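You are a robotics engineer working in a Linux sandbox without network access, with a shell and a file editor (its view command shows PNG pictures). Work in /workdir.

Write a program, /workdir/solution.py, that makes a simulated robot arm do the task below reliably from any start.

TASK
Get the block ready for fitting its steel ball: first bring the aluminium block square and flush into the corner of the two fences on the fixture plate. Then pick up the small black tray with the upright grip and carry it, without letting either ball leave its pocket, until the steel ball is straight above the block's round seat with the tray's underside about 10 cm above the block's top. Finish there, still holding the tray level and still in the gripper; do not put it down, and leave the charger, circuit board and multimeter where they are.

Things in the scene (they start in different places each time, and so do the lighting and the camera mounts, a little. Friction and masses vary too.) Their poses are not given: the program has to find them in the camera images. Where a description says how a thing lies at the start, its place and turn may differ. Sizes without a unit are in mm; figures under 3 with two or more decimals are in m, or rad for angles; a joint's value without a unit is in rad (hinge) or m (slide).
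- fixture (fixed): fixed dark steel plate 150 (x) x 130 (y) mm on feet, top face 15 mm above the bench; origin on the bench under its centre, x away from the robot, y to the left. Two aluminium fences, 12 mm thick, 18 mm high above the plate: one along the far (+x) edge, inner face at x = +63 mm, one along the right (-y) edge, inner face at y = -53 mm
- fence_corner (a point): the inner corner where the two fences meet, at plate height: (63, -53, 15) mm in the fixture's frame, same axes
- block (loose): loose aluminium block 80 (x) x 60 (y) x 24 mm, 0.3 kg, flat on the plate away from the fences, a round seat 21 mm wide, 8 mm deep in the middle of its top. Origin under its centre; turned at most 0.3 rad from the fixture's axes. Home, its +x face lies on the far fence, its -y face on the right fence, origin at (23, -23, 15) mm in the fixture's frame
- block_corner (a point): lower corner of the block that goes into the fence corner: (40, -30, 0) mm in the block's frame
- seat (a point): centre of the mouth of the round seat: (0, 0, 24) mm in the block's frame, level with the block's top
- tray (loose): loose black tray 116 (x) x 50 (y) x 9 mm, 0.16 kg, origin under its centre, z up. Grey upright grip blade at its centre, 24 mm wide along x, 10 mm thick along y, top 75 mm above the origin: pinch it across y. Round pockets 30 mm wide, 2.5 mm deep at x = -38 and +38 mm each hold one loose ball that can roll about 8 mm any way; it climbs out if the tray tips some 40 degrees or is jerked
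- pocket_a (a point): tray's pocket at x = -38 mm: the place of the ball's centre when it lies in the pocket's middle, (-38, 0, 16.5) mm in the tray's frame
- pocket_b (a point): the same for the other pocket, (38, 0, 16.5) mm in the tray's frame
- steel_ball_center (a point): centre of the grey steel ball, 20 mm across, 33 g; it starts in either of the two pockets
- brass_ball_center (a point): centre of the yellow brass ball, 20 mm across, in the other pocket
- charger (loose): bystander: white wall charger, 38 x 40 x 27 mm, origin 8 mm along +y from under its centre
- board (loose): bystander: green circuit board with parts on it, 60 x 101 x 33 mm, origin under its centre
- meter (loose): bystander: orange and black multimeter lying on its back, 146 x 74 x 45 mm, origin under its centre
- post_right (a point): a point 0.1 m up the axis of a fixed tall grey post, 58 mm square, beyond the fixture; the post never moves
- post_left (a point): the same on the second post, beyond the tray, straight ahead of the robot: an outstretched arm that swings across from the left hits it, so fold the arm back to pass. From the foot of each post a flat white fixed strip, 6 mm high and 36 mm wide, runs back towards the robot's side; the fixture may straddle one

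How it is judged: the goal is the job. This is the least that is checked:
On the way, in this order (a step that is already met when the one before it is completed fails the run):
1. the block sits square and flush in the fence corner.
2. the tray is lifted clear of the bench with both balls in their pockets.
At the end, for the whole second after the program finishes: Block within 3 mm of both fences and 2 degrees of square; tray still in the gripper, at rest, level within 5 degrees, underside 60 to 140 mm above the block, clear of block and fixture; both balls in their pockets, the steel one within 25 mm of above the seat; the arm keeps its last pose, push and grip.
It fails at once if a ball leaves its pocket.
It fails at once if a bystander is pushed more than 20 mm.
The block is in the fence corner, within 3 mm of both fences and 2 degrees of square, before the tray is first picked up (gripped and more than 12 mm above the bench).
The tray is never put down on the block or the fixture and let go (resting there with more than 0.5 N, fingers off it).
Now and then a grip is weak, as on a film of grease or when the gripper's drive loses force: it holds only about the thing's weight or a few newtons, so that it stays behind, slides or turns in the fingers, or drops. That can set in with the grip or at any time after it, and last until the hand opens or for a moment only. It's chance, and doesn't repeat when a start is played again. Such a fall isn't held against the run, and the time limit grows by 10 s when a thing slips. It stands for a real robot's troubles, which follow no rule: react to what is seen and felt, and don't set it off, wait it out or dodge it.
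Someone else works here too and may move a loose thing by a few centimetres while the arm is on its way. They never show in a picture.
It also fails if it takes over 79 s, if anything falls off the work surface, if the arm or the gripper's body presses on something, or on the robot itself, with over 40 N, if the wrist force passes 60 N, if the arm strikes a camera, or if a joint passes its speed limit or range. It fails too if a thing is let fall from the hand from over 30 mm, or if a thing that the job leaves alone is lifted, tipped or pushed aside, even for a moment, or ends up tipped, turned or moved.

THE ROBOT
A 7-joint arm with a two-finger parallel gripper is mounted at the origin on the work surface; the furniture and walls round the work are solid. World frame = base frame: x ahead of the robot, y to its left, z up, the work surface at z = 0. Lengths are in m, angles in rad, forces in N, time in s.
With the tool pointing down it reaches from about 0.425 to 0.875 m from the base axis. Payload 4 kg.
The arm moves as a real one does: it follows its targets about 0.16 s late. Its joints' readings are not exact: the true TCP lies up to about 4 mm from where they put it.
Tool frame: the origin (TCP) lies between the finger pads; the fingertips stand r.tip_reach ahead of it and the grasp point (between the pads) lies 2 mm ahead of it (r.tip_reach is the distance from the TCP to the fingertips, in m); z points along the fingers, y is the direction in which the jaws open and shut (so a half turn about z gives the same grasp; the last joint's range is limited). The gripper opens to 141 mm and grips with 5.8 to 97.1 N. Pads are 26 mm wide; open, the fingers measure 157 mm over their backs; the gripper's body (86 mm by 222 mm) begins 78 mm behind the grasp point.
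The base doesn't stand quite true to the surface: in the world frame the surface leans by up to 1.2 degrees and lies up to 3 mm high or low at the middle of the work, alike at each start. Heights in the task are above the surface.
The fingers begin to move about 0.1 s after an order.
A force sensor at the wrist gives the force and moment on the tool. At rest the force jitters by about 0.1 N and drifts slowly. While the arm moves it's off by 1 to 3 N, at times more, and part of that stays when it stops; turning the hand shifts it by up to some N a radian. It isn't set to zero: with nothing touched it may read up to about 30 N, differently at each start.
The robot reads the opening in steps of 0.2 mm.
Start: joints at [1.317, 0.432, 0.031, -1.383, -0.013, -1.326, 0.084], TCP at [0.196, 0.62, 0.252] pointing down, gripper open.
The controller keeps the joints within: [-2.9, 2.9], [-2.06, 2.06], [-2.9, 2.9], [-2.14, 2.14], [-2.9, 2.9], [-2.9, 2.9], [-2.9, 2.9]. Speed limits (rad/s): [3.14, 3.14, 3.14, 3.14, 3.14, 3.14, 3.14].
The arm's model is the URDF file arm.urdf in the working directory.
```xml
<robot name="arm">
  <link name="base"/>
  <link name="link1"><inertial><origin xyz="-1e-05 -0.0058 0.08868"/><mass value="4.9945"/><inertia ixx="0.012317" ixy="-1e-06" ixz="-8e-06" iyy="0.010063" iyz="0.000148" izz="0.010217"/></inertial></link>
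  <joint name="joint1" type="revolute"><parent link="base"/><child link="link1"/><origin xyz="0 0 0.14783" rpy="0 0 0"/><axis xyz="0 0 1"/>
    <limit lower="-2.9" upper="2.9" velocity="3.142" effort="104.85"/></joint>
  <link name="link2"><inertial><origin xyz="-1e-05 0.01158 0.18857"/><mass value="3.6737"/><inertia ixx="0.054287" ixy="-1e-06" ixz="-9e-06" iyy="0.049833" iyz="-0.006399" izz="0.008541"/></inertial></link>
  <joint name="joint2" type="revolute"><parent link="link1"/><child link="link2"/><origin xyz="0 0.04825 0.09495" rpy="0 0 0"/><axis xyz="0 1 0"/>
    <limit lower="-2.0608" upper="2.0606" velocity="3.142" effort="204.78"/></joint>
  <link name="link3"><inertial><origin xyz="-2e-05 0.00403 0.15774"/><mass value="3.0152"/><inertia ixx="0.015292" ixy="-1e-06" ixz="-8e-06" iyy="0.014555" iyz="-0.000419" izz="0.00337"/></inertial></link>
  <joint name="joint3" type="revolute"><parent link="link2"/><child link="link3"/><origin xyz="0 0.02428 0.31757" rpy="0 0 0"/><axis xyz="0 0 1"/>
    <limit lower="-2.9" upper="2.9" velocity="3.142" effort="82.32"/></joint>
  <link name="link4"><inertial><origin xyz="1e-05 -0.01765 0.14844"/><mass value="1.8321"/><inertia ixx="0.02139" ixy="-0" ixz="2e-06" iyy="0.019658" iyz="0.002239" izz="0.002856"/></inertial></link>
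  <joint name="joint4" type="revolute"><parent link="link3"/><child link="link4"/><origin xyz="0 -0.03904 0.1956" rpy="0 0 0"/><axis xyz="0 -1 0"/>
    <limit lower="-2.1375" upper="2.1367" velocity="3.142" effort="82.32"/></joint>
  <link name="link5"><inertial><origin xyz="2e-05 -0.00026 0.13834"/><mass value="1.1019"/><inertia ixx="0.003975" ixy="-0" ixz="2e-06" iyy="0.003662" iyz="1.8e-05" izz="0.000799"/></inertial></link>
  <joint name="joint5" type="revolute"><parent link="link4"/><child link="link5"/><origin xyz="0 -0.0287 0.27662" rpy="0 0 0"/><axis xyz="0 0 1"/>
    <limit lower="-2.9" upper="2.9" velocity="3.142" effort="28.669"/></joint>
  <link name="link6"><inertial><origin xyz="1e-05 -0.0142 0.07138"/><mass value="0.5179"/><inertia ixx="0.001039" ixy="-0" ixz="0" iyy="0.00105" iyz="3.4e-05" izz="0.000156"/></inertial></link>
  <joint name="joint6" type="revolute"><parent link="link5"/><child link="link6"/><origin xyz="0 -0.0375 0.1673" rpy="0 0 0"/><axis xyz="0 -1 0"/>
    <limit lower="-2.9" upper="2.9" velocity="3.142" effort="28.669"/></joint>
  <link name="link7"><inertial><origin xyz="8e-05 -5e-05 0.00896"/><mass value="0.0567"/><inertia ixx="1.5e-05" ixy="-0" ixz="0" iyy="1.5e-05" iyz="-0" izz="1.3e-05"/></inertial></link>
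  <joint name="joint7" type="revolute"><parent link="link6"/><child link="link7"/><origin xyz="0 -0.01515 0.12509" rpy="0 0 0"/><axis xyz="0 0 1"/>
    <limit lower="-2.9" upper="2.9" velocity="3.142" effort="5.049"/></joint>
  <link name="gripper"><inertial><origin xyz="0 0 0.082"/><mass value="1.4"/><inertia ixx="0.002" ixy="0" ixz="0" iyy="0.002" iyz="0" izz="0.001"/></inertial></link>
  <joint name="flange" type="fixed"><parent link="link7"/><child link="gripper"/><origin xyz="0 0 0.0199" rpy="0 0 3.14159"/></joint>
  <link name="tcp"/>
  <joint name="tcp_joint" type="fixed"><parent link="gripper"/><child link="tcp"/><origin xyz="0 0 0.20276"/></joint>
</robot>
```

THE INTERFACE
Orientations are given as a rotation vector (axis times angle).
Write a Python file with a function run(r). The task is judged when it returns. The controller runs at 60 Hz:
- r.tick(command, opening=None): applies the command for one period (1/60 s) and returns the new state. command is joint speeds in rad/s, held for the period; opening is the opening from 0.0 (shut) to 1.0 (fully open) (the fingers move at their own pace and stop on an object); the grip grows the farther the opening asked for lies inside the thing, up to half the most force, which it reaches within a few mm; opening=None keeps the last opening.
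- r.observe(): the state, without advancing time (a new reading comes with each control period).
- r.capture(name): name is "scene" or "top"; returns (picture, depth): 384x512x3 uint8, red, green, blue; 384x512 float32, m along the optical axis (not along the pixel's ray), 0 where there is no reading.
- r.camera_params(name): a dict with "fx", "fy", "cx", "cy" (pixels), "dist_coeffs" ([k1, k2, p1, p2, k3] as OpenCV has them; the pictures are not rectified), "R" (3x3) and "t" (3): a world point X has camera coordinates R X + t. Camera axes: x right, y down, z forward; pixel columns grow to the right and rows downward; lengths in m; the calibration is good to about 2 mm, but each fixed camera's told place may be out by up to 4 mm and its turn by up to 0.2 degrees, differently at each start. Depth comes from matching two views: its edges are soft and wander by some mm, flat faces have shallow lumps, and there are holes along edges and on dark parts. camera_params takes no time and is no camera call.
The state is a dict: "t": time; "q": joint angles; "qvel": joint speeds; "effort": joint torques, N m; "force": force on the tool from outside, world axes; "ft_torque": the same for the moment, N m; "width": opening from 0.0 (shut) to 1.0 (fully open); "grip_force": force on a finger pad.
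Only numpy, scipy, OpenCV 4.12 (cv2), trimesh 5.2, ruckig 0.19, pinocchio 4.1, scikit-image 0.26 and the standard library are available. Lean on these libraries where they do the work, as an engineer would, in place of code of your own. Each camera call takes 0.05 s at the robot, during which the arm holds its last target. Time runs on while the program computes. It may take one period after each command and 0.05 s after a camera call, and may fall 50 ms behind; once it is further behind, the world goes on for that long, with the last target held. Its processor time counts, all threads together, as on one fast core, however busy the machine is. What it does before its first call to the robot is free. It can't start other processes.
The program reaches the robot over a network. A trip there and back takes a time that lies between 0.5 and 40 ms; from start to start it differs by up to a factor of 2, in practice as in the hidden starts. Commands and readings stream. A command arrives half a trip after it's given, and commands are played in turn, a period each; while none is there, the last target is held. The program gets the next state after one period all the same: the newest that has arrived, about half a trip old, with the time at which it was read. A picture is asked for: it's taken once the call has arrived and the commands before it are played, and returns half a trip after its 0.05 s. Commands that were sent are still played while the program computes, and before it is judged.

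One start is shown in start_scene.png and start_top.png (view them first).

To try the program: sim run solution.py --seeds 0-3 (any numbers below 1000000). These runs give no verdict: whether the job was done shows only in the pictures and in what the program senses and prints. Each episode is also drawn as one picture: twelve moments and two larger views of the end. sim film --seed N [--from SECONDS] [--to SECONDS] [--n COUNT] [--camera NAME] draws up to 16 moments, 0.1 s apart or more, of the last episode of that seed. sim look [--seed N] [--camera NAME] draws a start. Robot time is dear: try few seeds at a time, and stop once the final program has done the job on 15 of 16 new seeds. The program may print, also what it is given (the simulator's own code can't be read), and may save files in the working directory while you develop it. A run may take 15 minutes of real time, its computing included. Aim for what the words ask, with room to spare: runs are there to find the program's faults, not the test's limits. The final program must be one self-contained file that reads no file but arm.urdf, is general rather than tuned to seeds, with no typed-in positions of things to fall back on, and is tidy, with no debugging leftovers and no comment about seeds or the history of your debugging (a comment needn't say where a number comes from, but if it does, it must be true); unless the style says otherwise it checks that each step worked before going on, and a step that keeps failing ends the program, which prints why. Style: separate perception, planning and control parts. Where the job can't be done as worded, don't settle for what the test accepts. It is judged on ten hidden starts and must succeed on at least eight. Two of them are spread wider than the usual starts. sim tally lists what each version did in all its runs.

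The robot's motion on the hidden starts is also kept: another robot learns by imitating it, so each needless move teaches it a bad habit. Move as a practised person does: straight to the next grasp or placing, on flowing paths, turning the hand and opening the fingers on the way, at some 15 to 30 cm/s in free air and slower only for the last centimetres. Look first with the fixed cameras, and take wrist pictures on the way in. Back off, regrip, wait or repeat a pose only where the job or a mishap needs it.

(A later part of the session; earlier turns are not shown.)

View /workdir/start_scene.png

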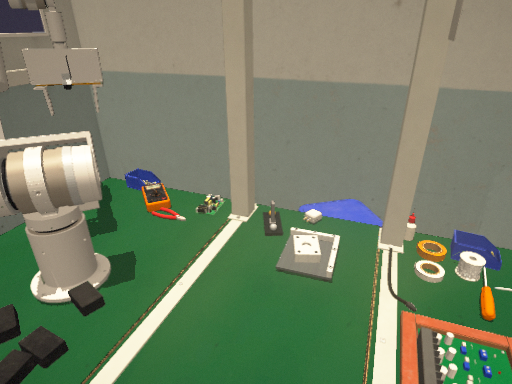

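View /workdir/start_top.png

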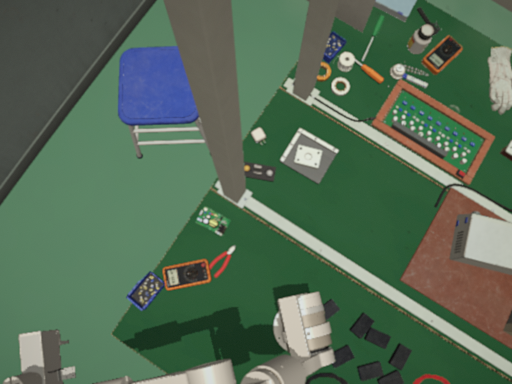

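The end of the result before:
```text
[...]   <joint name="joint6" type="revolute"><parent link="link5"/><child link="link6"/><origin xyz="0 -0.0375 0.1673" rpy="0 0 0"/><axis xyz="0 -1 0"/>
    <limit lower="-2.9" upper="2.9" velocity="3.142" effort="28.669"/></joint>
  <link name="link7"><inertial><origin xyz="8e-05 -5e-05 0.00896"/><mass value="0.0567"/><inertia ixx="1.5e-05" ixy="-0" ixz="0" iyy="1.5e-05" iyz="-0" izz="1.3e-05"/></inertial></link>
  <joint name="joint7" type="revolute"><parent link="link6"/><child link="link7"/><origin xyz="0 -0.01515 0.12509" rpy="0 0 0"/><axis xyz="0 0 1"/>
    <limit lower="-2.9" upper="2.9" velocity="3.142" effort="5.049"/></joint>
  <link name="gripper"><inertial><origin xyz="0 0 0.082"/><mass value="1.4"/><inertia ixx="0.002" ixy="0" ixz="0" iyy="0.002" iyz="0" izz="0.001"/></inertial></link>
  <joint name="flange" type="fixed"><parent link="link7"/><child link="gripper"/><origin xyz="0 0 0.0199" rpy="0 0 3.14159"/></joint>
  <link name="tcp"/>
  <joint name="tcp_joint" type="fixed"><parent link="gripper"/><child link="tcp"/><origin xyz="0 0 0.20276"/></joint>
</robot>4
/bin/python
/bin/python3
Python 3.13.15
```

```bash
cd /workdir; sim run --help; sim look --help; sim film --help; sim tally --help; sim tally; ls pics; python -c "import matplotlib; print(matplotlib.__version__)"; pip list 2>/dev/null
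```

```text
usage: sim run [-h] [--seeds SEEDS] [--film] program

positional arguments:
  program

options:
  -h, --help     show this help message and exit
  --seeds SEEDS
  --film
usage: sim look [-h] [--seed SEED] [--camera CAMERA]

options:
  -h, --help       show this help message and exit
  --seed SEED
  --camera CAMERA
usage: sim film [-h] [--seed SEED] [--from START] [--to STOP] [--n N]
                [--camera CAMERA]

options:
  -h, --help       show this help message and exit
  --seed SEED
  --from START
  --to STOP
  --n N
  --camera CAMERA
usage: sim tally [-h] [program]

positional arguments:
  program

options:
  -h, --help  show this help message and exit
no runs yet
Traceback (most recent call last):
  File "<string>", line 1, in <module>
    import matplotlib; print(matplotlib.__version__)
    ^^^^^^^^^^^^^^^^^
ModuleNotFoundError: No module named 'matplotlib'
```

```bash
cd /workdir; mkdir -p data dev; cat > dev/grab.py <<'E'
import numpy as np, pickle, os, time
def run(r):
    s=r.observe()
    d={'s':s,'tip':r.tip_reach}
    for n in ('scene','top'):
        d[n]=[r.capture(n) for _ in range(4)]
        d[n+'_p']=r.camera_params(n)
    print(s, r.tip_reach, d['scene_p'], d['top_p'], [a for a in dir(r) if not a.startswith('_')])
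    k=len([f for f in os.listdir('/workdir/data') if f.startswith('g')])
    pickle.dump(d,open('/workdir/data/g_%d.pkl'%int(time.time()*1000),'wb'))
E
sim run dev/grab.py --seeds 0-1; ls data pics
```

```text
seed 0: ran (1.73 s)
  peaks (forces smoothed over 0.04 s; joint_speed as a share of its limit): {'wrist_N': 0.02, 'joint_speed': 0.0}
  printed:
    {'t': 0.0, 'q': array([ 1.31430552,  0.43251126,  0.03428292, -1.38340384, -0.00982727,
           -1.32351714,  0.08553706]), 'qvel': array([-6.77605017e-04, -5.23285973e-04, -3.98946268e-04,  8.92542917e-04,
            8.14942435e-05,  6.30810137e-04,  1.99692091e-04]), 'effort': array([ 1.45359751e-02, -4.47309109e+01, -1.92636002e+00,  1.87391457e+01,
           -1.19451631e+00, -1.23355699e-01,  1.21800625e-02]), 'force': array([ 2.8613207 ,  5.20100076, -8.69263715]), 'ft_torque': array([ 0.12616328, -0.1708048 , -0.06251958]), 'grip_force': 0.0, 'width': 1.0006831767719897} 0.014 {'fx': 329.7949230075026, 'fy': 329.7949230075026, 'cx': 258.1908824086324, 'cy': 193.6543289211317, 'dist_coeffs': array([-0.01376492,  0.        ,  0.        ,  0.        ,  0.        ]), 'R': array([[ 0.78884083, -0.61366832, -0.03378354],
           [-0.29550941, -0.33051766, -0.89634383],
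           [ 0.53889176,  0.71705597, -0.44207059]]), 't': array([-0.41215014,  0.18364868,  0.78438959])} {'fx': 506.828311348415, 'fy': 506.828311348415, 'cx': 255.97391302183968, 'cy': 182.24351161802903, 'dist_coeffs': array([-0.0998444,  0.       ,  0.       ,  0.       ,  0.       ]), 'R': array([[-0.44311648, -0.89639155, -0.01140081],
           [-0.87303645,  0.43438988, -0.22161407],
           [ 0.20360537, -0.08824753, -0.97506781]]), 't': array([0.16275634, 0.46601818, 1.59308282])} ['IKError', 'camera_params', 'capture', 'observe', 'tick', 'tip_reach']
seed 1: ran (1.72 s)
  peaks (forces smoothed over 0.04 s; joint_speed as a share of its limit): {'wrist_N': 0.02, 'joint_speed': 0.0}
  printed:
    {'t': 0.0, 'q': array([ 1.31432608,  0.43253011,  0.03425424, -1.38342432, -0.00982146,
           -1.32346274,  0.08549641]), 'qvel': array([-0.00058685, -0.00029281,  0.00078509,  0.00142943,  0.0001594 ,
            0.00015974,  0.00037749]), 'effort': array([ 1.62973620e-02, -4.47178045e+01, -1.92005930e+00,  1.87547474e+01,
           -1.18284130e+00, -1.18321927e-01,  1.19748516e-02]), 'force': array([ 0.69205876, -5.171062  , -2.2472555 ]), 'ft_torque': array([-0.05387226,  0.00942221, -0.05534982]), 'grip_force': 0.0, 'width': 1.0006831767719897} 0.014 {'fx': 329.7949230075026, 'fy': 329.7949230075026, 'cx': 258.1908824086324, 'cy': 193.6543289211317, 'dist_coeffs': array([-0.01376492,  0.        ,  0.        ,  0.        ,  0.        ]), 'R': array([[ 0.78838049, -0.61512784, -0.00859875],
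           [-0.27813904, -0.34394085, -0.89685192],
           [ 0.54872112,  0.70945221, -0.44224732]]), 't': array([-0.42690313,  0.18923405,  0.76033573])} {'fx': 506.828311348415, 'fy': 506.828311348415, 'cx': 255.97391302183968, 'cy': 182.24351161802903, 'dist_coeffs': array([-0.0998444,  0.       ,  0.       ,  0.       ,  0.       ]), 'R': array([[-0.52592061, -0.85034237, -0.01803807],
           [-0.8304233 ,  0.51795457, -0.20523206],
           [ 0.18386041, -0.09295654, -0.9785471 ]]), 't': array([0.17412913, 0.43239627, 1.59785259])} ['IKError', 'camera_params', 'capture', 'observe', 'tick', 'tip_reach']
2 run
data:
g_1799216289260.pkl
g_1799216289544.pkl

pics:
```

```bash
cd /workdir; for s in 2 3 4 5; do sim look --seed $s; done; sim look --seed 0 --camera foo; sim film --seed 0; ls -la pics
```

```bash
cd /workdir; cat > dev/v1.py <<'E'
import pickle,glob,numpy as np,cv2
for i,f in enumerate(sorted(glob.glob('data/g_*.pkl'))):
    d=pickle.load(open(f,'rb'))
    for n,(x0,y0,w,h) in (('scene',(220,180,160,120)),('top',(210,100,160,120))):
        im,dp=d[n][0]
        p=d[n+'_p']; print(n,-p['R'].T@p['t'])
        a=cv2.resize(im[y0:y0+h,x0:x0+w,::-1],None,fx=6,fy=6,interpolation=cv2.INTER_NEAREST)
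        u,v=np.meshgrid(np.arange(512),np.arange(384))
        K=np.array([[p['fx'],0,p['cx']],[0,p['fy'],p['cy']],[0,0,1]])
        xy=cv2.undistortPoints(np.stack([u,v],-1).reshape(-1,1,2).astype(float),K,p['dist_coeffs']).reshape(384,512,2)
        X=(np.concatenate([xy,np.ones((384,512,1))],-1)*dp[...,None]-p['t'])@p['R']
        z=np.clip((X[...,2]+0.02)/0.1,0,1); c=cv2.applyColorMap((z*255).astype(np.uint8),cv2.COLORMAP_TURBO); c[dp==0]=0
        b=cv2.resize(c[y0:y0+h,x0:x0+w],None,fx=6,fy=6,interpolation=cv2.INTER_NEAREST)
        cv2.imwrite(f'dev/{n}{i}.png',np.hstack([a,b]))
        D=np.stack([k[1] for k in d[n]]); I=np.stack([k[0] for k in d[n]]).astype(float)
        ok=(D>0).all(0); print(np.median(D.std(0)[ok]), I.std(0).mean())
E
python dev/v1.py
```

```text
picture: /workdir/pics/look_1.png
picture: /workdir/pics/look_2.png
picture: /workdir/pics/look_3.png
picture: /workdir/pics/look_4.png
picture: /workdir/pics/part_0_0.png
total 1364
drwxr-xr-x 2 agent agent   4096 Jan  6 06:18 .
drwxr-xr-x 5 agent agent   4096 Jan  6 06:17 ..
-rw-r--r-- 1 agent agent 294303 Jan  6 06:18 look_1.png
-rw-r--r-- 1 agent agent 291106 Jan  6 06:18 look_2.png
-rw-r--r-- 1 agent agent 292997 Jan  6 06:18 look_3.png
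-rw-r--r-- 1 agent agent 292928 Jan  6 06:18 look_4.png
-rw-r--r-- 1 agent agent 207767 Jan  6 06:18 part_0_0.png
refused: cameras: scene, top
```

```text
scene [-0.0280168  -0.73693655  0.50230053]
0.0017039882 1.184637581765526
top [0.1568682  0.0726386  1.65545655]
0.003854823 0.4764233794453428
scene [-0.04331032 -0.75467559  0.49744404]
0.0016567085 1.1257612844081788
top [0.15461065 0.08404544 1.65849551]
0.0039278157 0.46524167713027587
```

View /workdir/dev/scene0.png

View /workdir/dev/top0.png

View /workdir/pics/part_0_0.png

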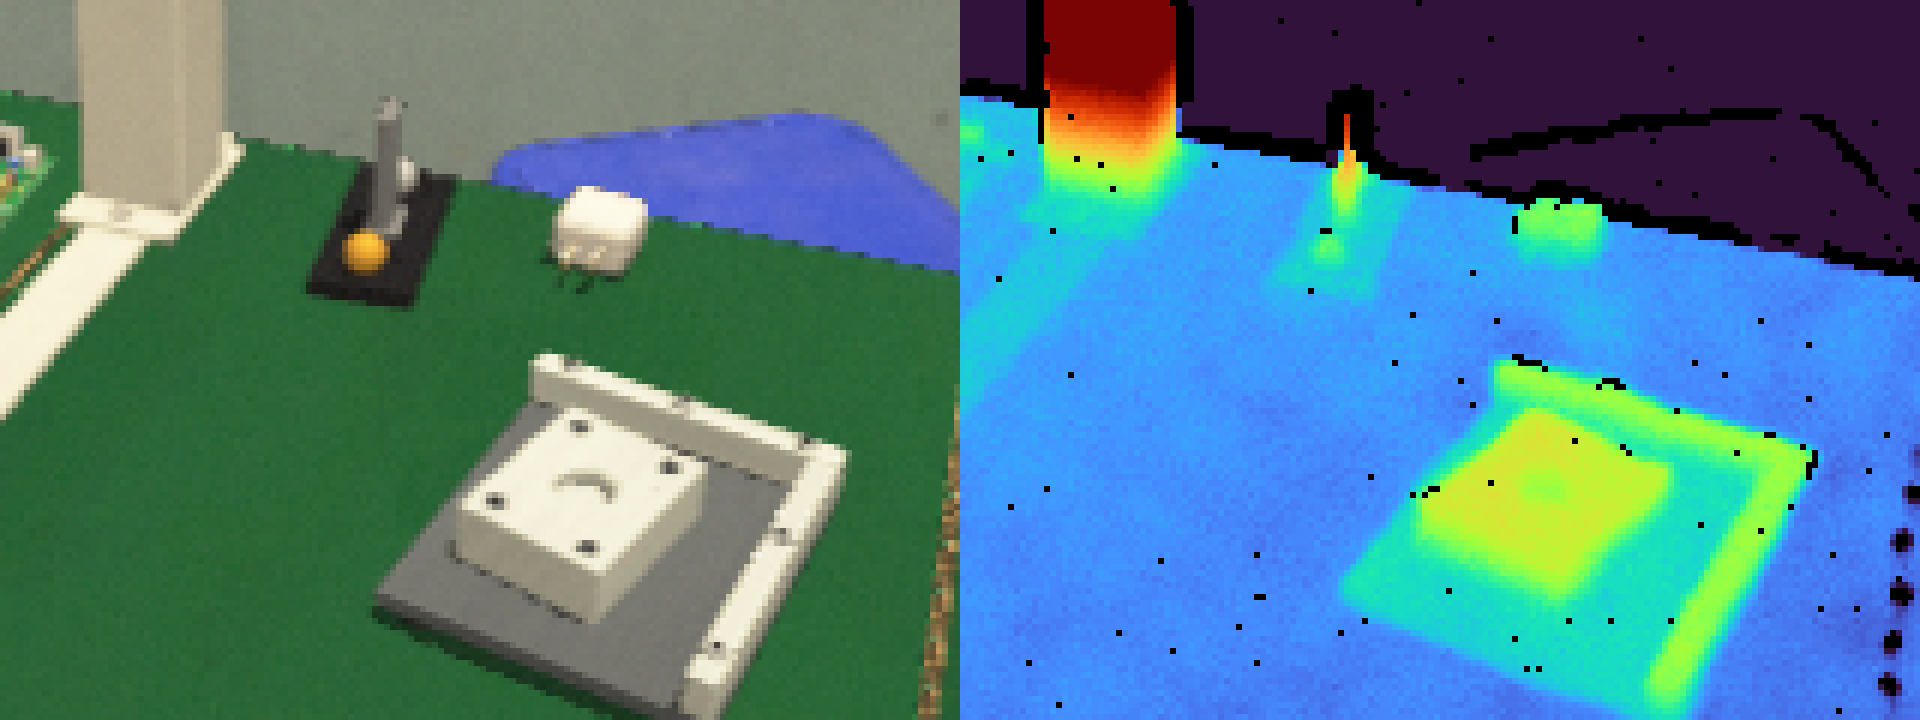

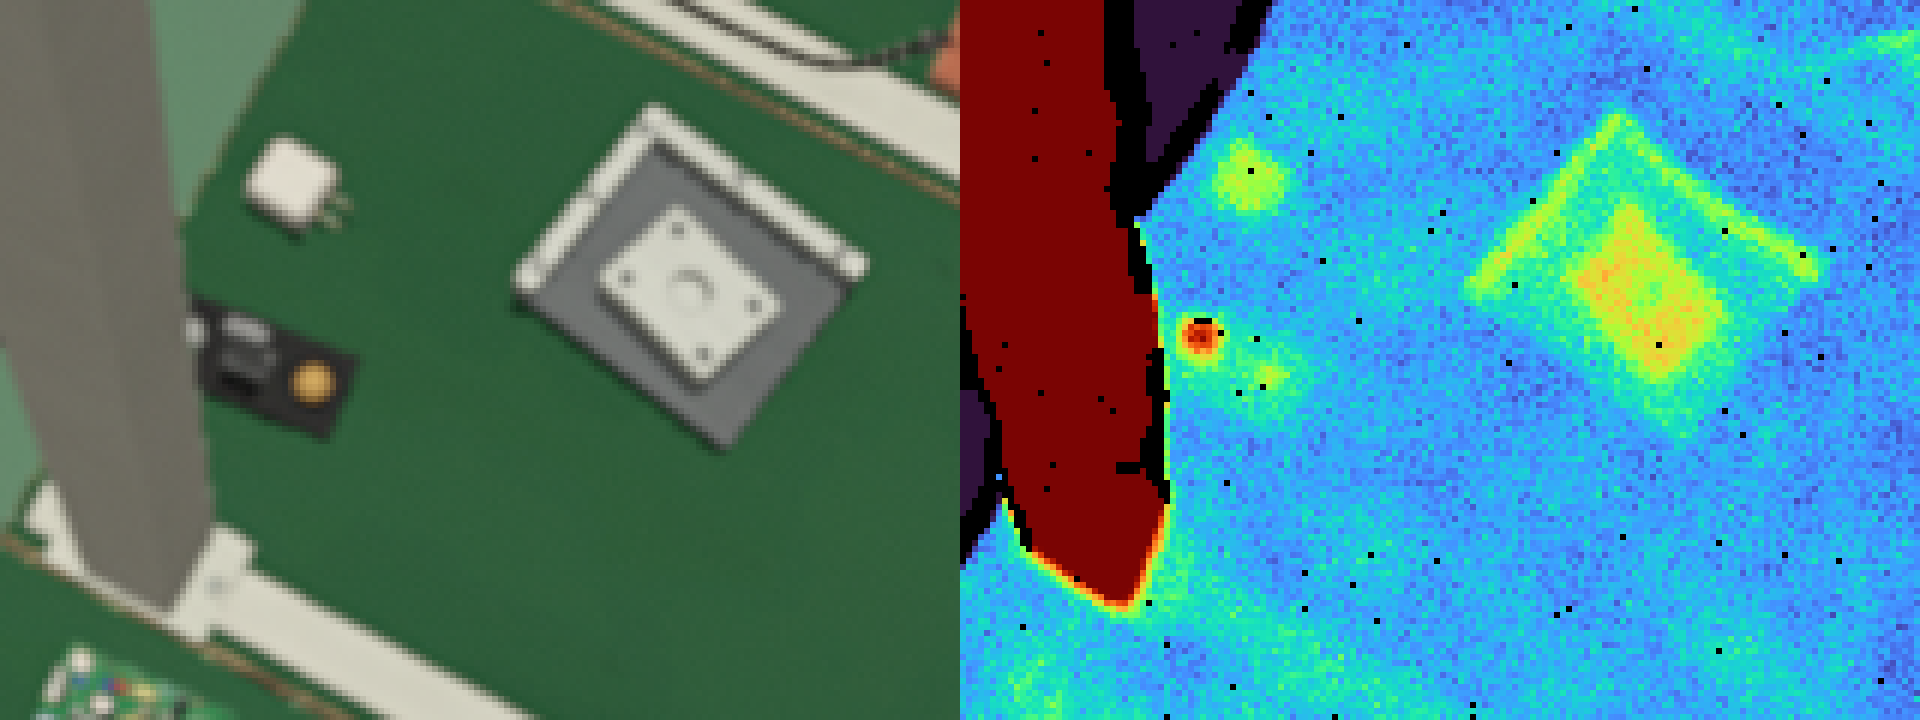

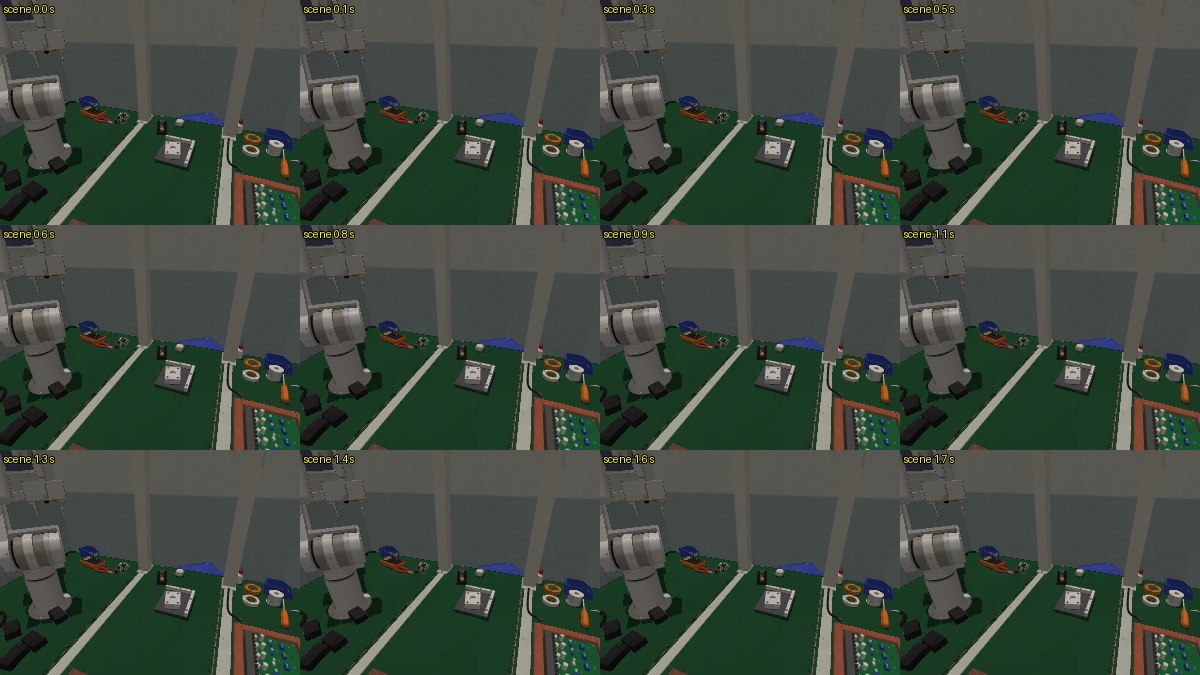

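```bash
cd /workdir; sed -i 's/range(4)/range(3)/; /print(s, r.tip/d' dev/grab.py; sim run dev/grab.py --seeds 2-15 | grep -c ran; i=0; for f in $(ls data/g_*.pkl | sort); do mv $f data/s$(printf %02d $i).pkl; i=$((i+1)); done; ls data
cat > dev/v2.py <<'E'
import pickle,glob,numpy as np,cv2
for n,(x0,y0,w,h) in (('scene',(200,170,200,150)),('top',(190,80,200,150))):
    T=[]
    for i,f in enumerate(sorted(glob.glob('data/s*.pkl'))):
        d=pickle.load(open(f,'rb'))
        im,dp=d[n][0]
        a=cv2.resize(im[y0:y0+h,x0:x0+w,::-1],None,fx=2.4,fy=2.4,interpolation=cv2.INTER_CUBIC)
        cv2.putText(a,str(i),(5,20),0,0.7,(0,255,255),2)
        T.append(a)
    cv2.imwrite(f'dev/all_{n}.png',np.vstack([np.hstack(T[k:k+4]) for k in range(0,16,4)]))
E
python dev/v2.py
```

```text
14
s00.pkl
s01.pkl
s02.pkl
s03.pkl
s04.pkl
s05.pkl
s06.pkl
s07.pkl
s08.pkl
s09.pkl
s10.pkl
s11.pkl
s12.pkl
s13.pkl
s14.pkl
s15.pkl
```

View /workdir/dev/all_scene.png

View /workdir/dev/all_top.png

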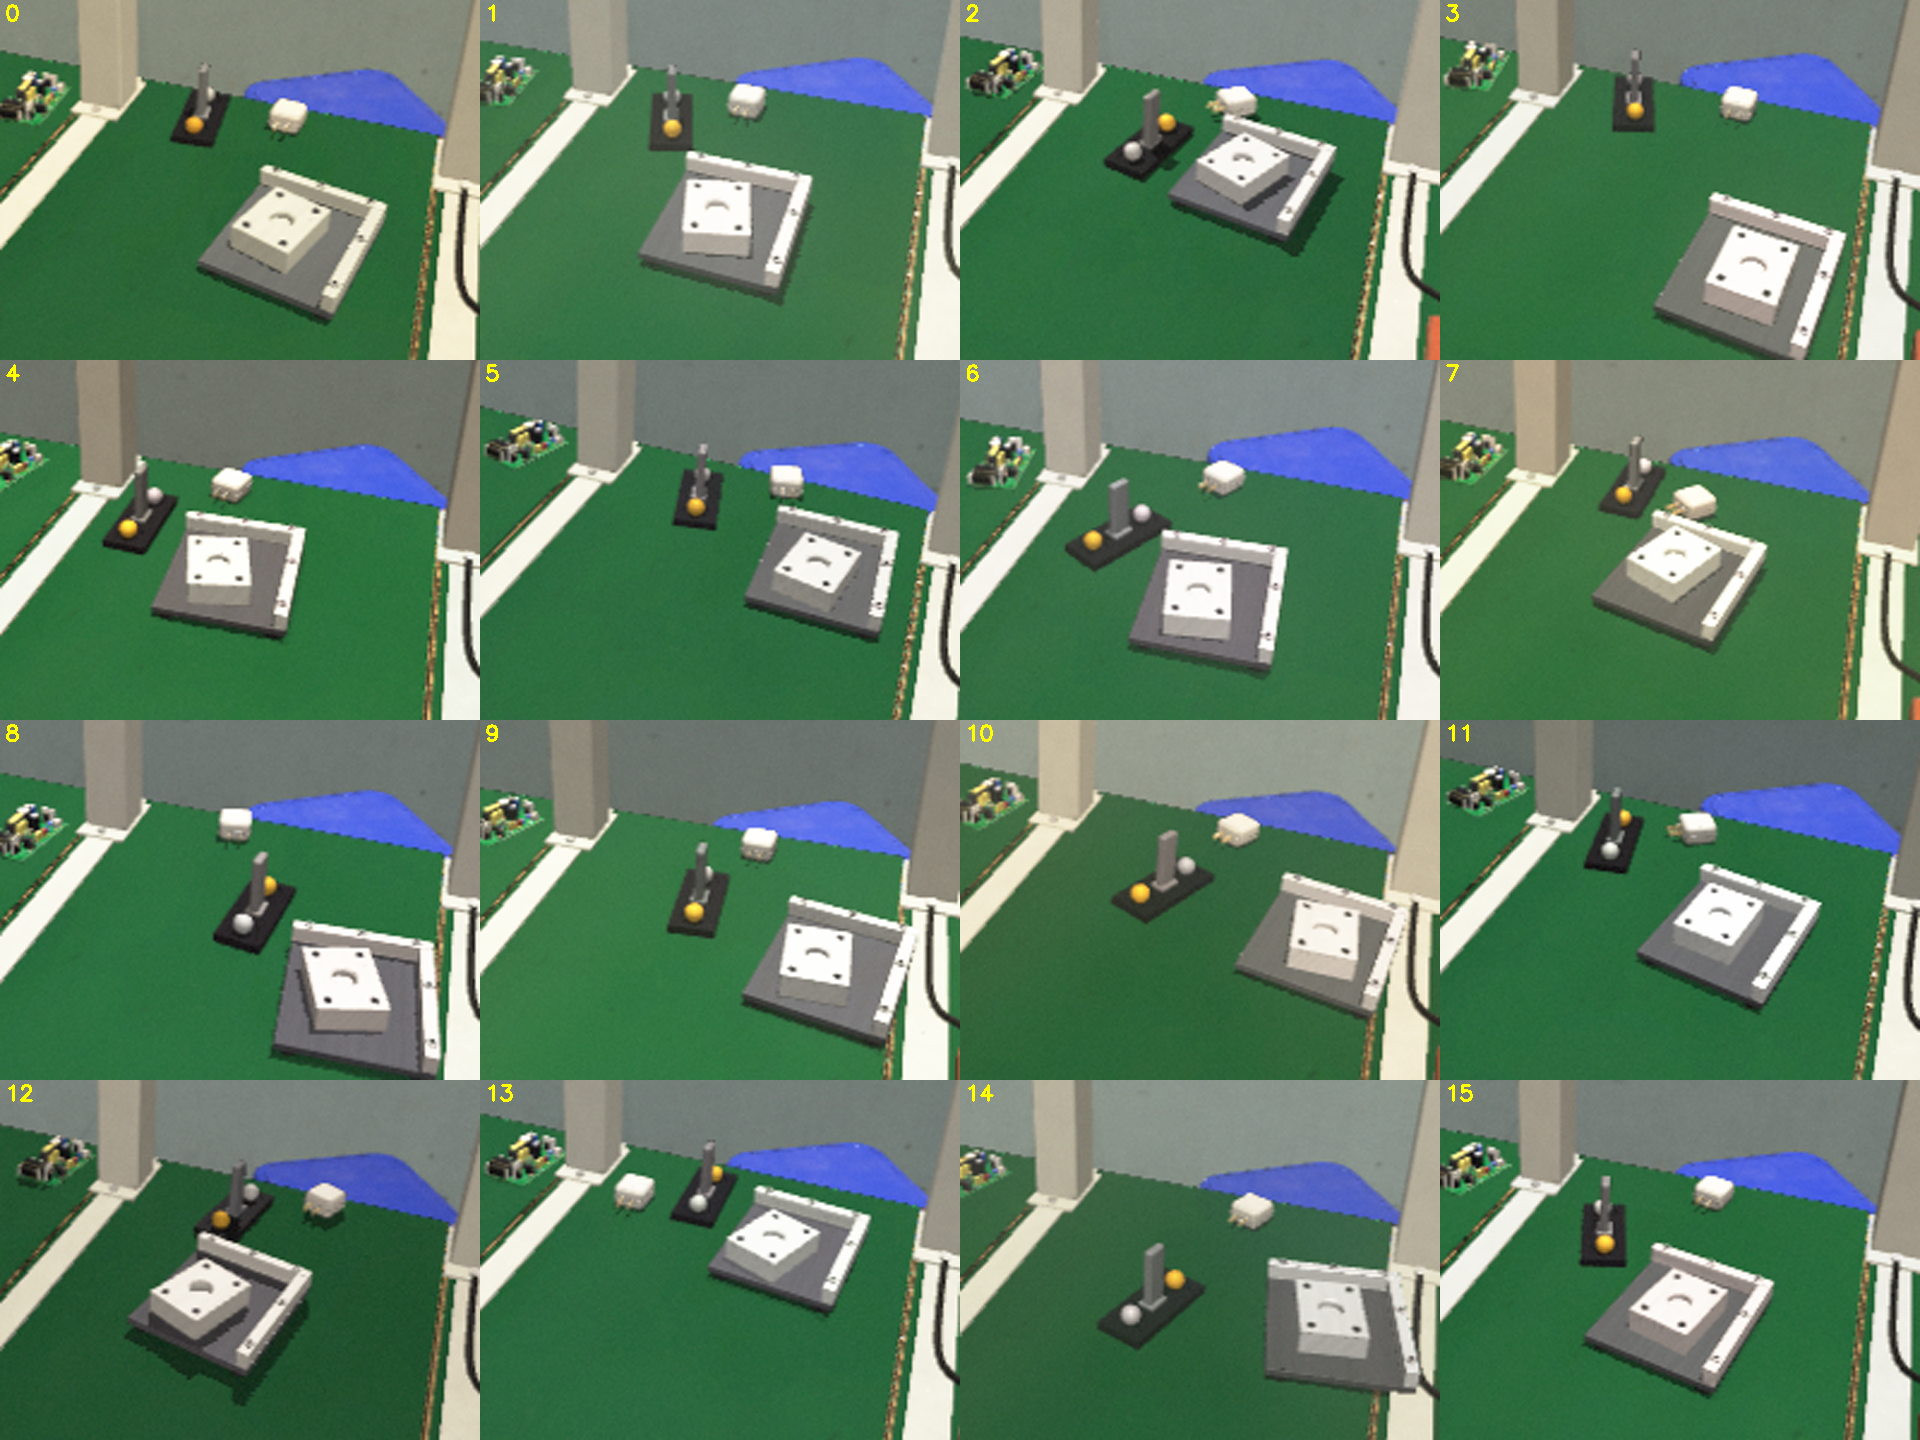

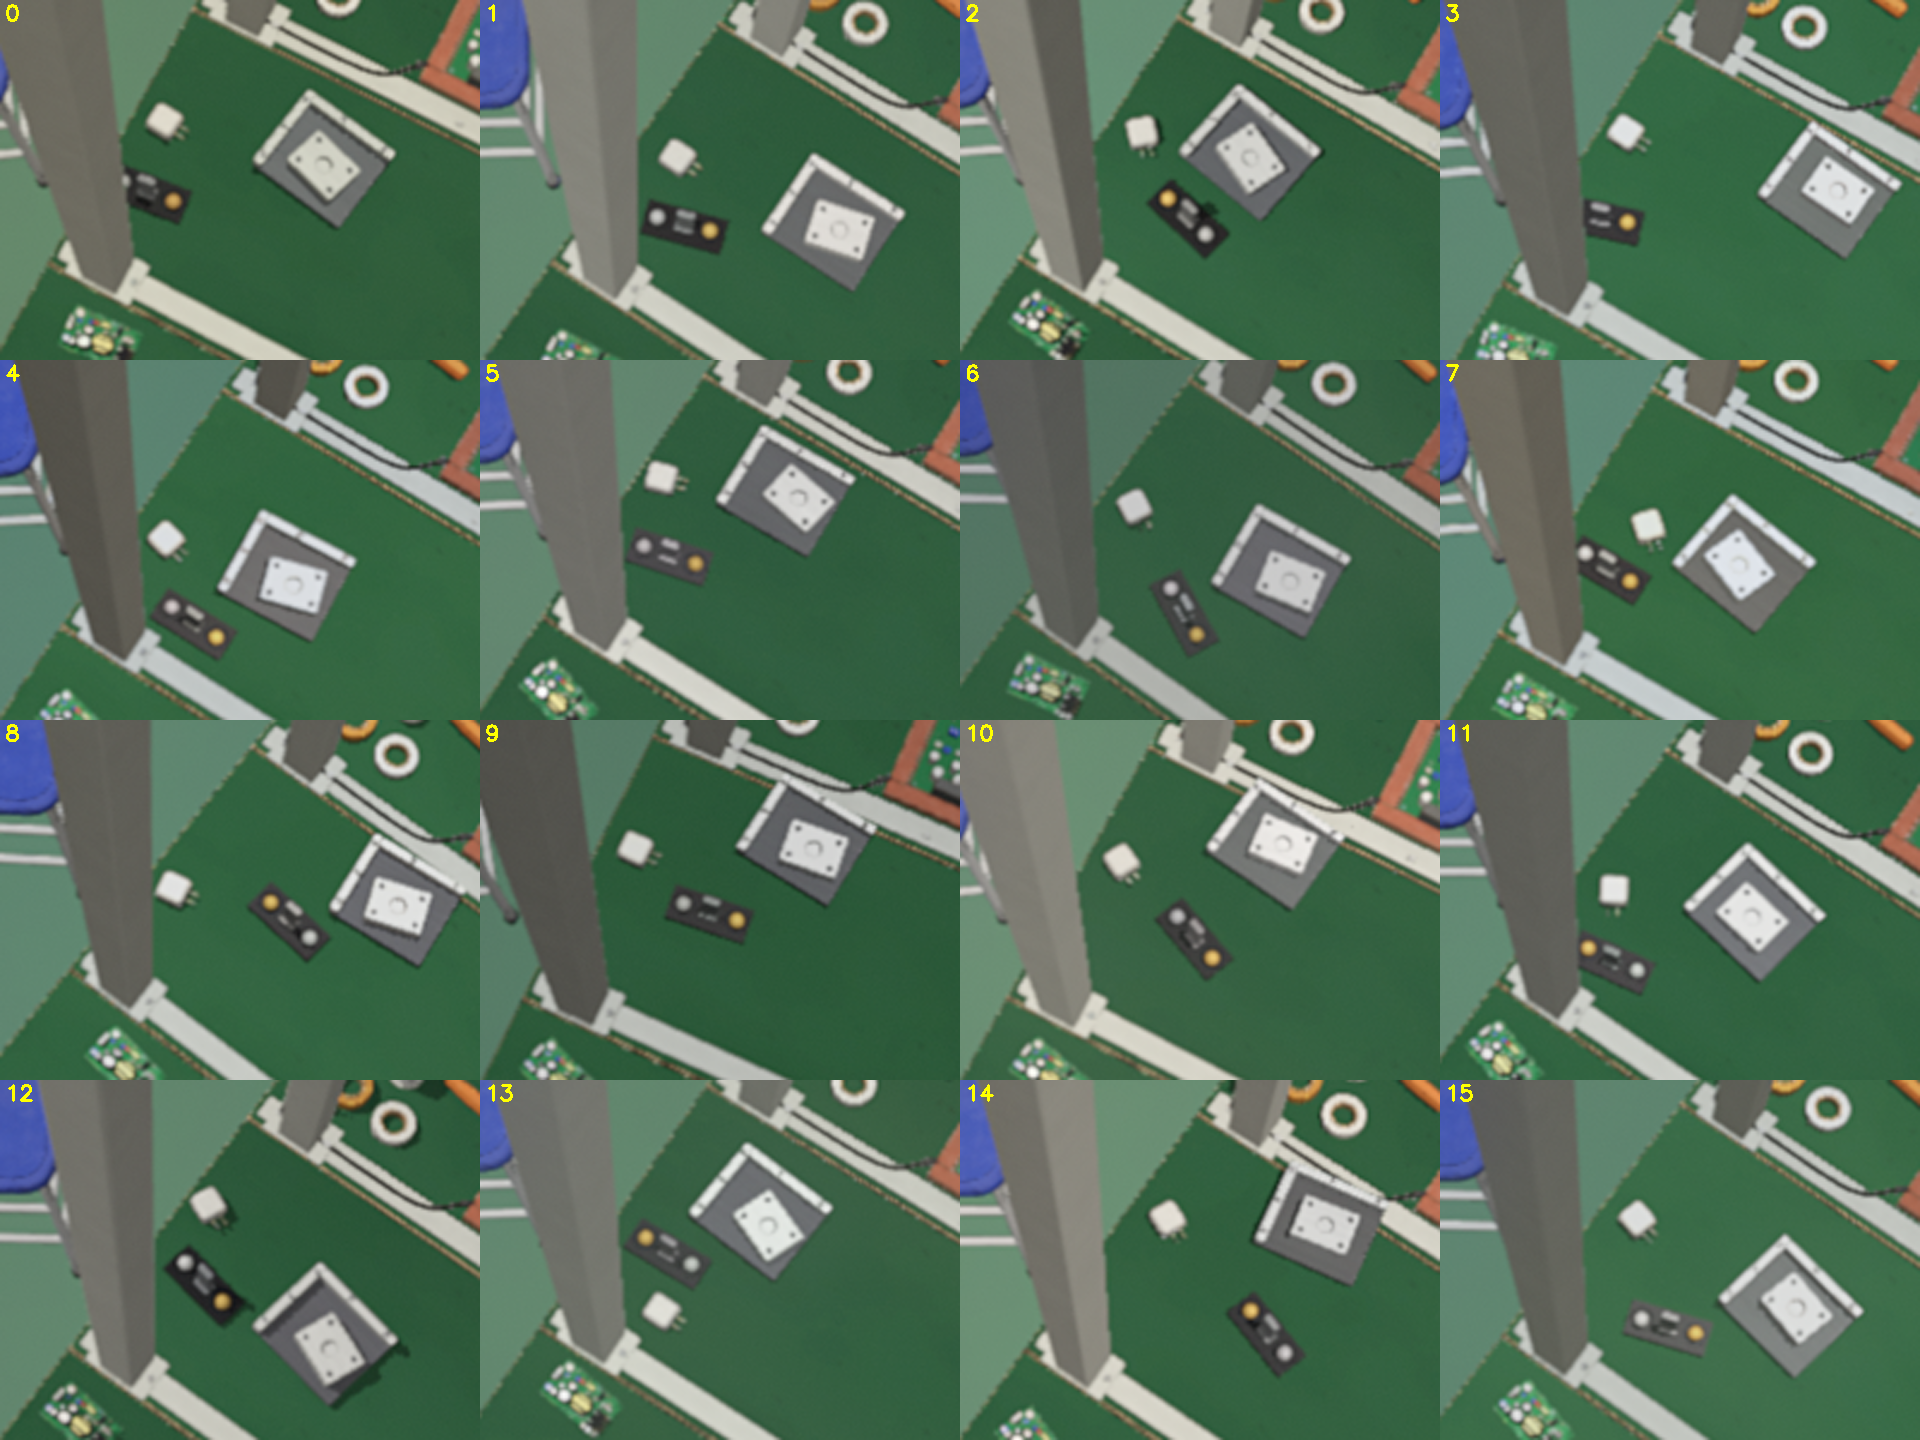

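```bash
cd /workdir; cat > dev/common.py <<'E'
import pickle,glob,numpy as np,cv2
def load(i): return pickle.load(open(f'/workdir/data/s{i:02d}.pkl','rb'))
def Kof(p): return np.array([[p['fx'],0,p['cx']],[0,p['fy'],p['cy']],[0,0,1]])
def cloud(p,dp):
    u,v=np.meshgrid(np.arange(512),np.arange(384))
    xy=cv2.undistortPoints(np.stack([u,v],-1).reshape(-1,1,2).astype(float),Kof(p),p['dist_coeffs']).reshape(384,512,2)
    return (np.concatenate([xy,np.ones((384,512,1))],-1)*dp[...,None]-p['t'])@p['R']
def proj(p,X):
    c=X@p['R'].T+p['t']; x=c[...,:2]/c[...,2:]; r2=(x*x).sum(-1,keepdims=True)
    return x*(1+p['dist_coeffs'][0]*r2)*[p['fx'],p['fy']]+[p['cx'],p['cy']]
E
cat > dev/v3.py <<'E'
from common import *
d=load(0)
xs=np.arange(1.1,-0.3,-0.0015); ys=np.arange(0.85,-0.9,-0.0015)
G=np.stack([*np.meshgrid(xs,ys,indexing='ij'),np.zeros((len(xs),len(ys)))],-1)
uv=proj(d['top_p'],G).astype(np.float32)
im=cv2.remap(d['top'][0][0][...,::-1].copy(),uv[...,0],uv[...,1],cv2.INTER_CUBIC)
for x in np.arange(-0.2,1.1,0.1):
    r=int((1.1-x)/0.0015); cv2.line(im,(0,r),(2000,r),(0,255,255),1); cv2.putText(im,'%.1f'%x,(0,r),0,0.5,(0,255,255))
for y in np.arange(-0.8,0.85,0.1):
    c=int((0.85-y)/0.0015); cv2.line(im,(c,0),(c,2000),(0,255,255),1); cv2.putText(im,'%.1f'%y,(c,15),0,0.5,(0,255,255))
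for n,col in (('scene',(0,0,255)),('top',(255,0,0))):
    X=cloud(d[n+'_p'],d[n][0][1]); m=(d[n][0][1]>0)&(X[...,2]>0.1)
    for P in X[m][::3]:
        cv2.circle(im,(int((0.85-P[1])/0.0015),int((1.1-P[0])/0.0015)),0,col)
cv2.imwrite('ortho.png',im)
for n in ('scene','top'):
    X=cloud(d[n+'_p'],d[n][0][1]); m=(d[n][0][1]>0)&(X[...,0]>0.3)&(X[...,0]<1)&(np.abs(X[...,1])<0.8)
    print(n,X[m][:,2].max())
E
cd dev; python v3.py
```

View /workdir/dev/ortho.png

```text
scene 0.5720051266875478
top 1.1981684844116387
```

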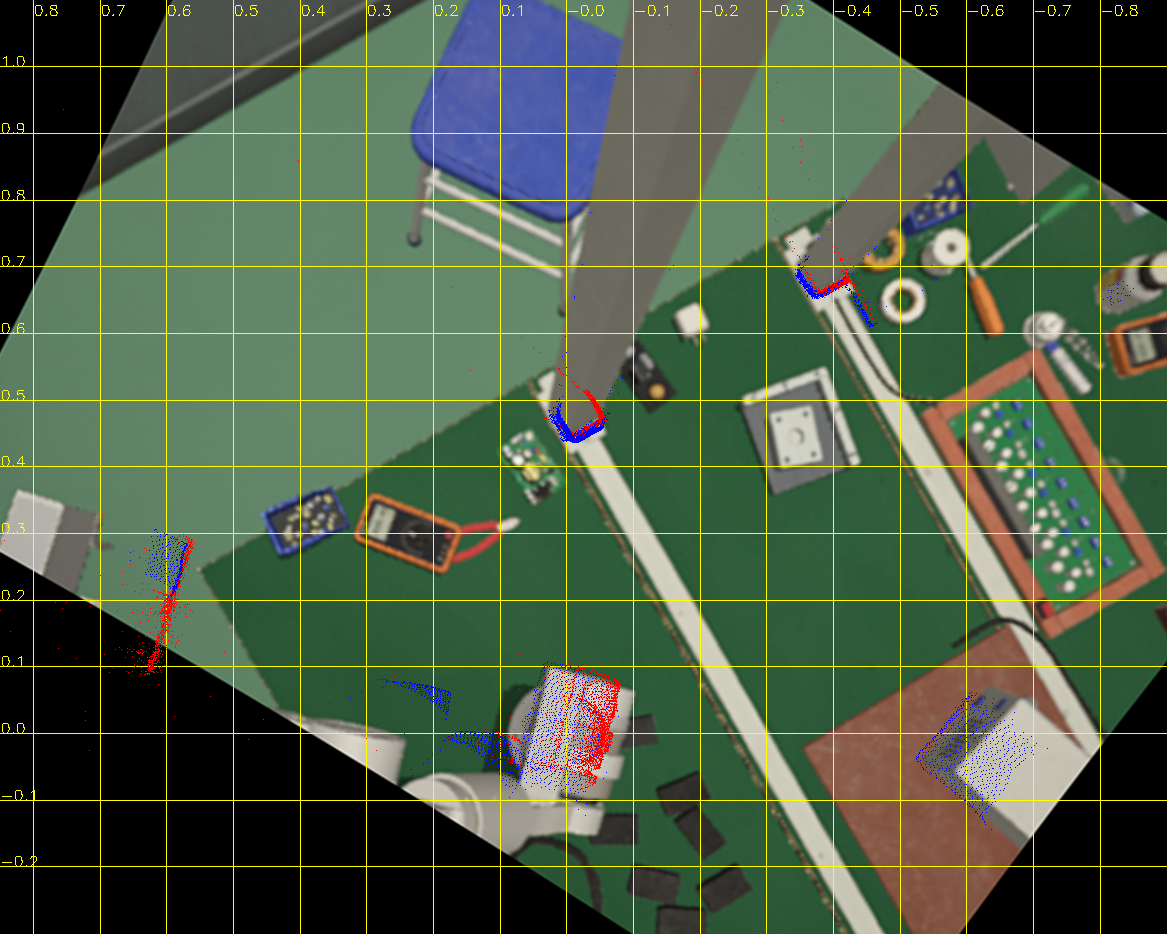

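```bash
cd /workdir; python - <<'E'
import pinocchio as pin
print(pin.__version__, hasattr(pin,'computeDistances'))
try:
    import coal; print('coal',coal.__version__)
except Exception as e: print(e)
E
cat > dev/kin.py <<'E'
import numpy as np, pinocchio as pin
from scipy.spatial.transform import Rotation as Ro
M=pin.buildModelFromUrdf('/workdir/arm.urdf'); D=M.createData(); F=M.getFrameId('tcp')
def fk(q):
    pin.framesForwardKinematics(M,D,q); return D.oMf[F].translation.copy(),D.oMf[F].rotation.copy()
def ik(p,R,q):
    q=q.copy()
    for _ in range(200):
        a,b=fk(q); e=np.r_[p-a,pin.log3(R@b.T)]
        J=pin.computeFrameJacobian(M,D,q,F,pin.LOCAL_WORLD_ALIGNED)
        dq=J.T@np.linalg.solve(J@J.T+1e-4*np.eye(6),e); q+=dq*min(1,0.2/np.abs(dq).max()) if np.abs(dq).max()>0 else 0
    return q
E
cat > dev/t1.py <<'E'
from kin import *
np.set_printoptions(precision=3,suppress=True)
q=np.array([1.317, 0.432, 0.031, -1.383, -0.013, -1.326, 0.084])
print(fk(q))
for i in range(1,8): print(i,D.oMi[i].translation)
for q in ([1.3,-0.25,0,-2.0,0,-1.39,0.08],[0,-0.25,0,-2.0,0,-1.39,0.08],[-0.75,-0.25,0,-2.0,0,-1.39,0.08],[-0.7,0.3,0,-1.9,0,-0.94,0.08],[-0.7,0.3,0,-1.9,0,-0.2,0.08],[-0.9,0.7,0.7,-2.1,0,-0.6,0.08]):
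    print(fk(np.array(q))[0], [D.oMi[i].translation for i in (4,6)])
E
cd dev; python t1.py; cat > v4.py <<'E'
from common import *
d=load(0)
for n in ('scene','top'):
    X=cloud(d[n+'_p'],d[n][0][1]); m=(d[n][0][1]>0)&(X[...,0]>0.55)&(X[...,0]<0.65)&(X[...,1]<-0.4)&(X[...,1]>-0.5)&(X[...,2]>0.1)
    print(n,X[m].min(0),X[m].max(0))
cv2.imwrite('a.png',np.hstack([cv2.resize(d[n][0][0][...,::-1],None,fx=2,fy=2,interpolation=cv2.INTER_CUBIC) for n in ('scene','top')]))
E
python v4.py
```

View /workdir/dev/a.png

```text
4.1.0 True
coal 3.0.3
(array([0.196, 0.62 , 0.253]), array([[ 0.302,  0.953, -0.   ],
       [ 0.953, -0.302,  0.001],
       [ 0.001, -0.   , -1.   ]]))
1 [0.    0.    0.148]
2 [-0.047  0.012  0.243]
3 [-0.037  0.147  0.531]
4 [0.022 0.217 0.708]
5 [0.109 0.473 0.641]
6 [0.181 0.623 0.601]
7 [0.196 0.62  0.476]
[0.129 0.286 0.313] [array([-0.066, -0.113,  0.74 ]), array([0.114, 0.29 , 0.661])]
[ 0.31  -0.048  0.313] [array([-0.127,  0.033,  0.74 ]), array([ 0.31 , -0.033,  0.661])]
[ 0.194 -0.247  0.313] [array([-0.07 ,  0.111,  0.74 ]), array([ 0.204, -0.235,  0.661])]
[ 0.36  -0.366  0.124] [array([ 0.138, -0.072,  0.733]), array([ 0.369, -0.354,  0.472])]
[ 0.539 -0.517  0.215] [array([ 0.138, -0.072,  0.733]), array([ 0.369, -0.354,  0.472])]
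[ 0.473 -0.077 -0.089] [array([ 0.251, -0.248,  0.619]), array([ 0.474, -0.214,  0.231])]
scene [ 0.62195948 -0.46123408  0.49353646] [ 0.64994443 -0.44241353  0.54909026]
top [ 0.60945025 -0.49899157  0.43327972] [ 0.64992825 -0.43227308  0.58400783]
```

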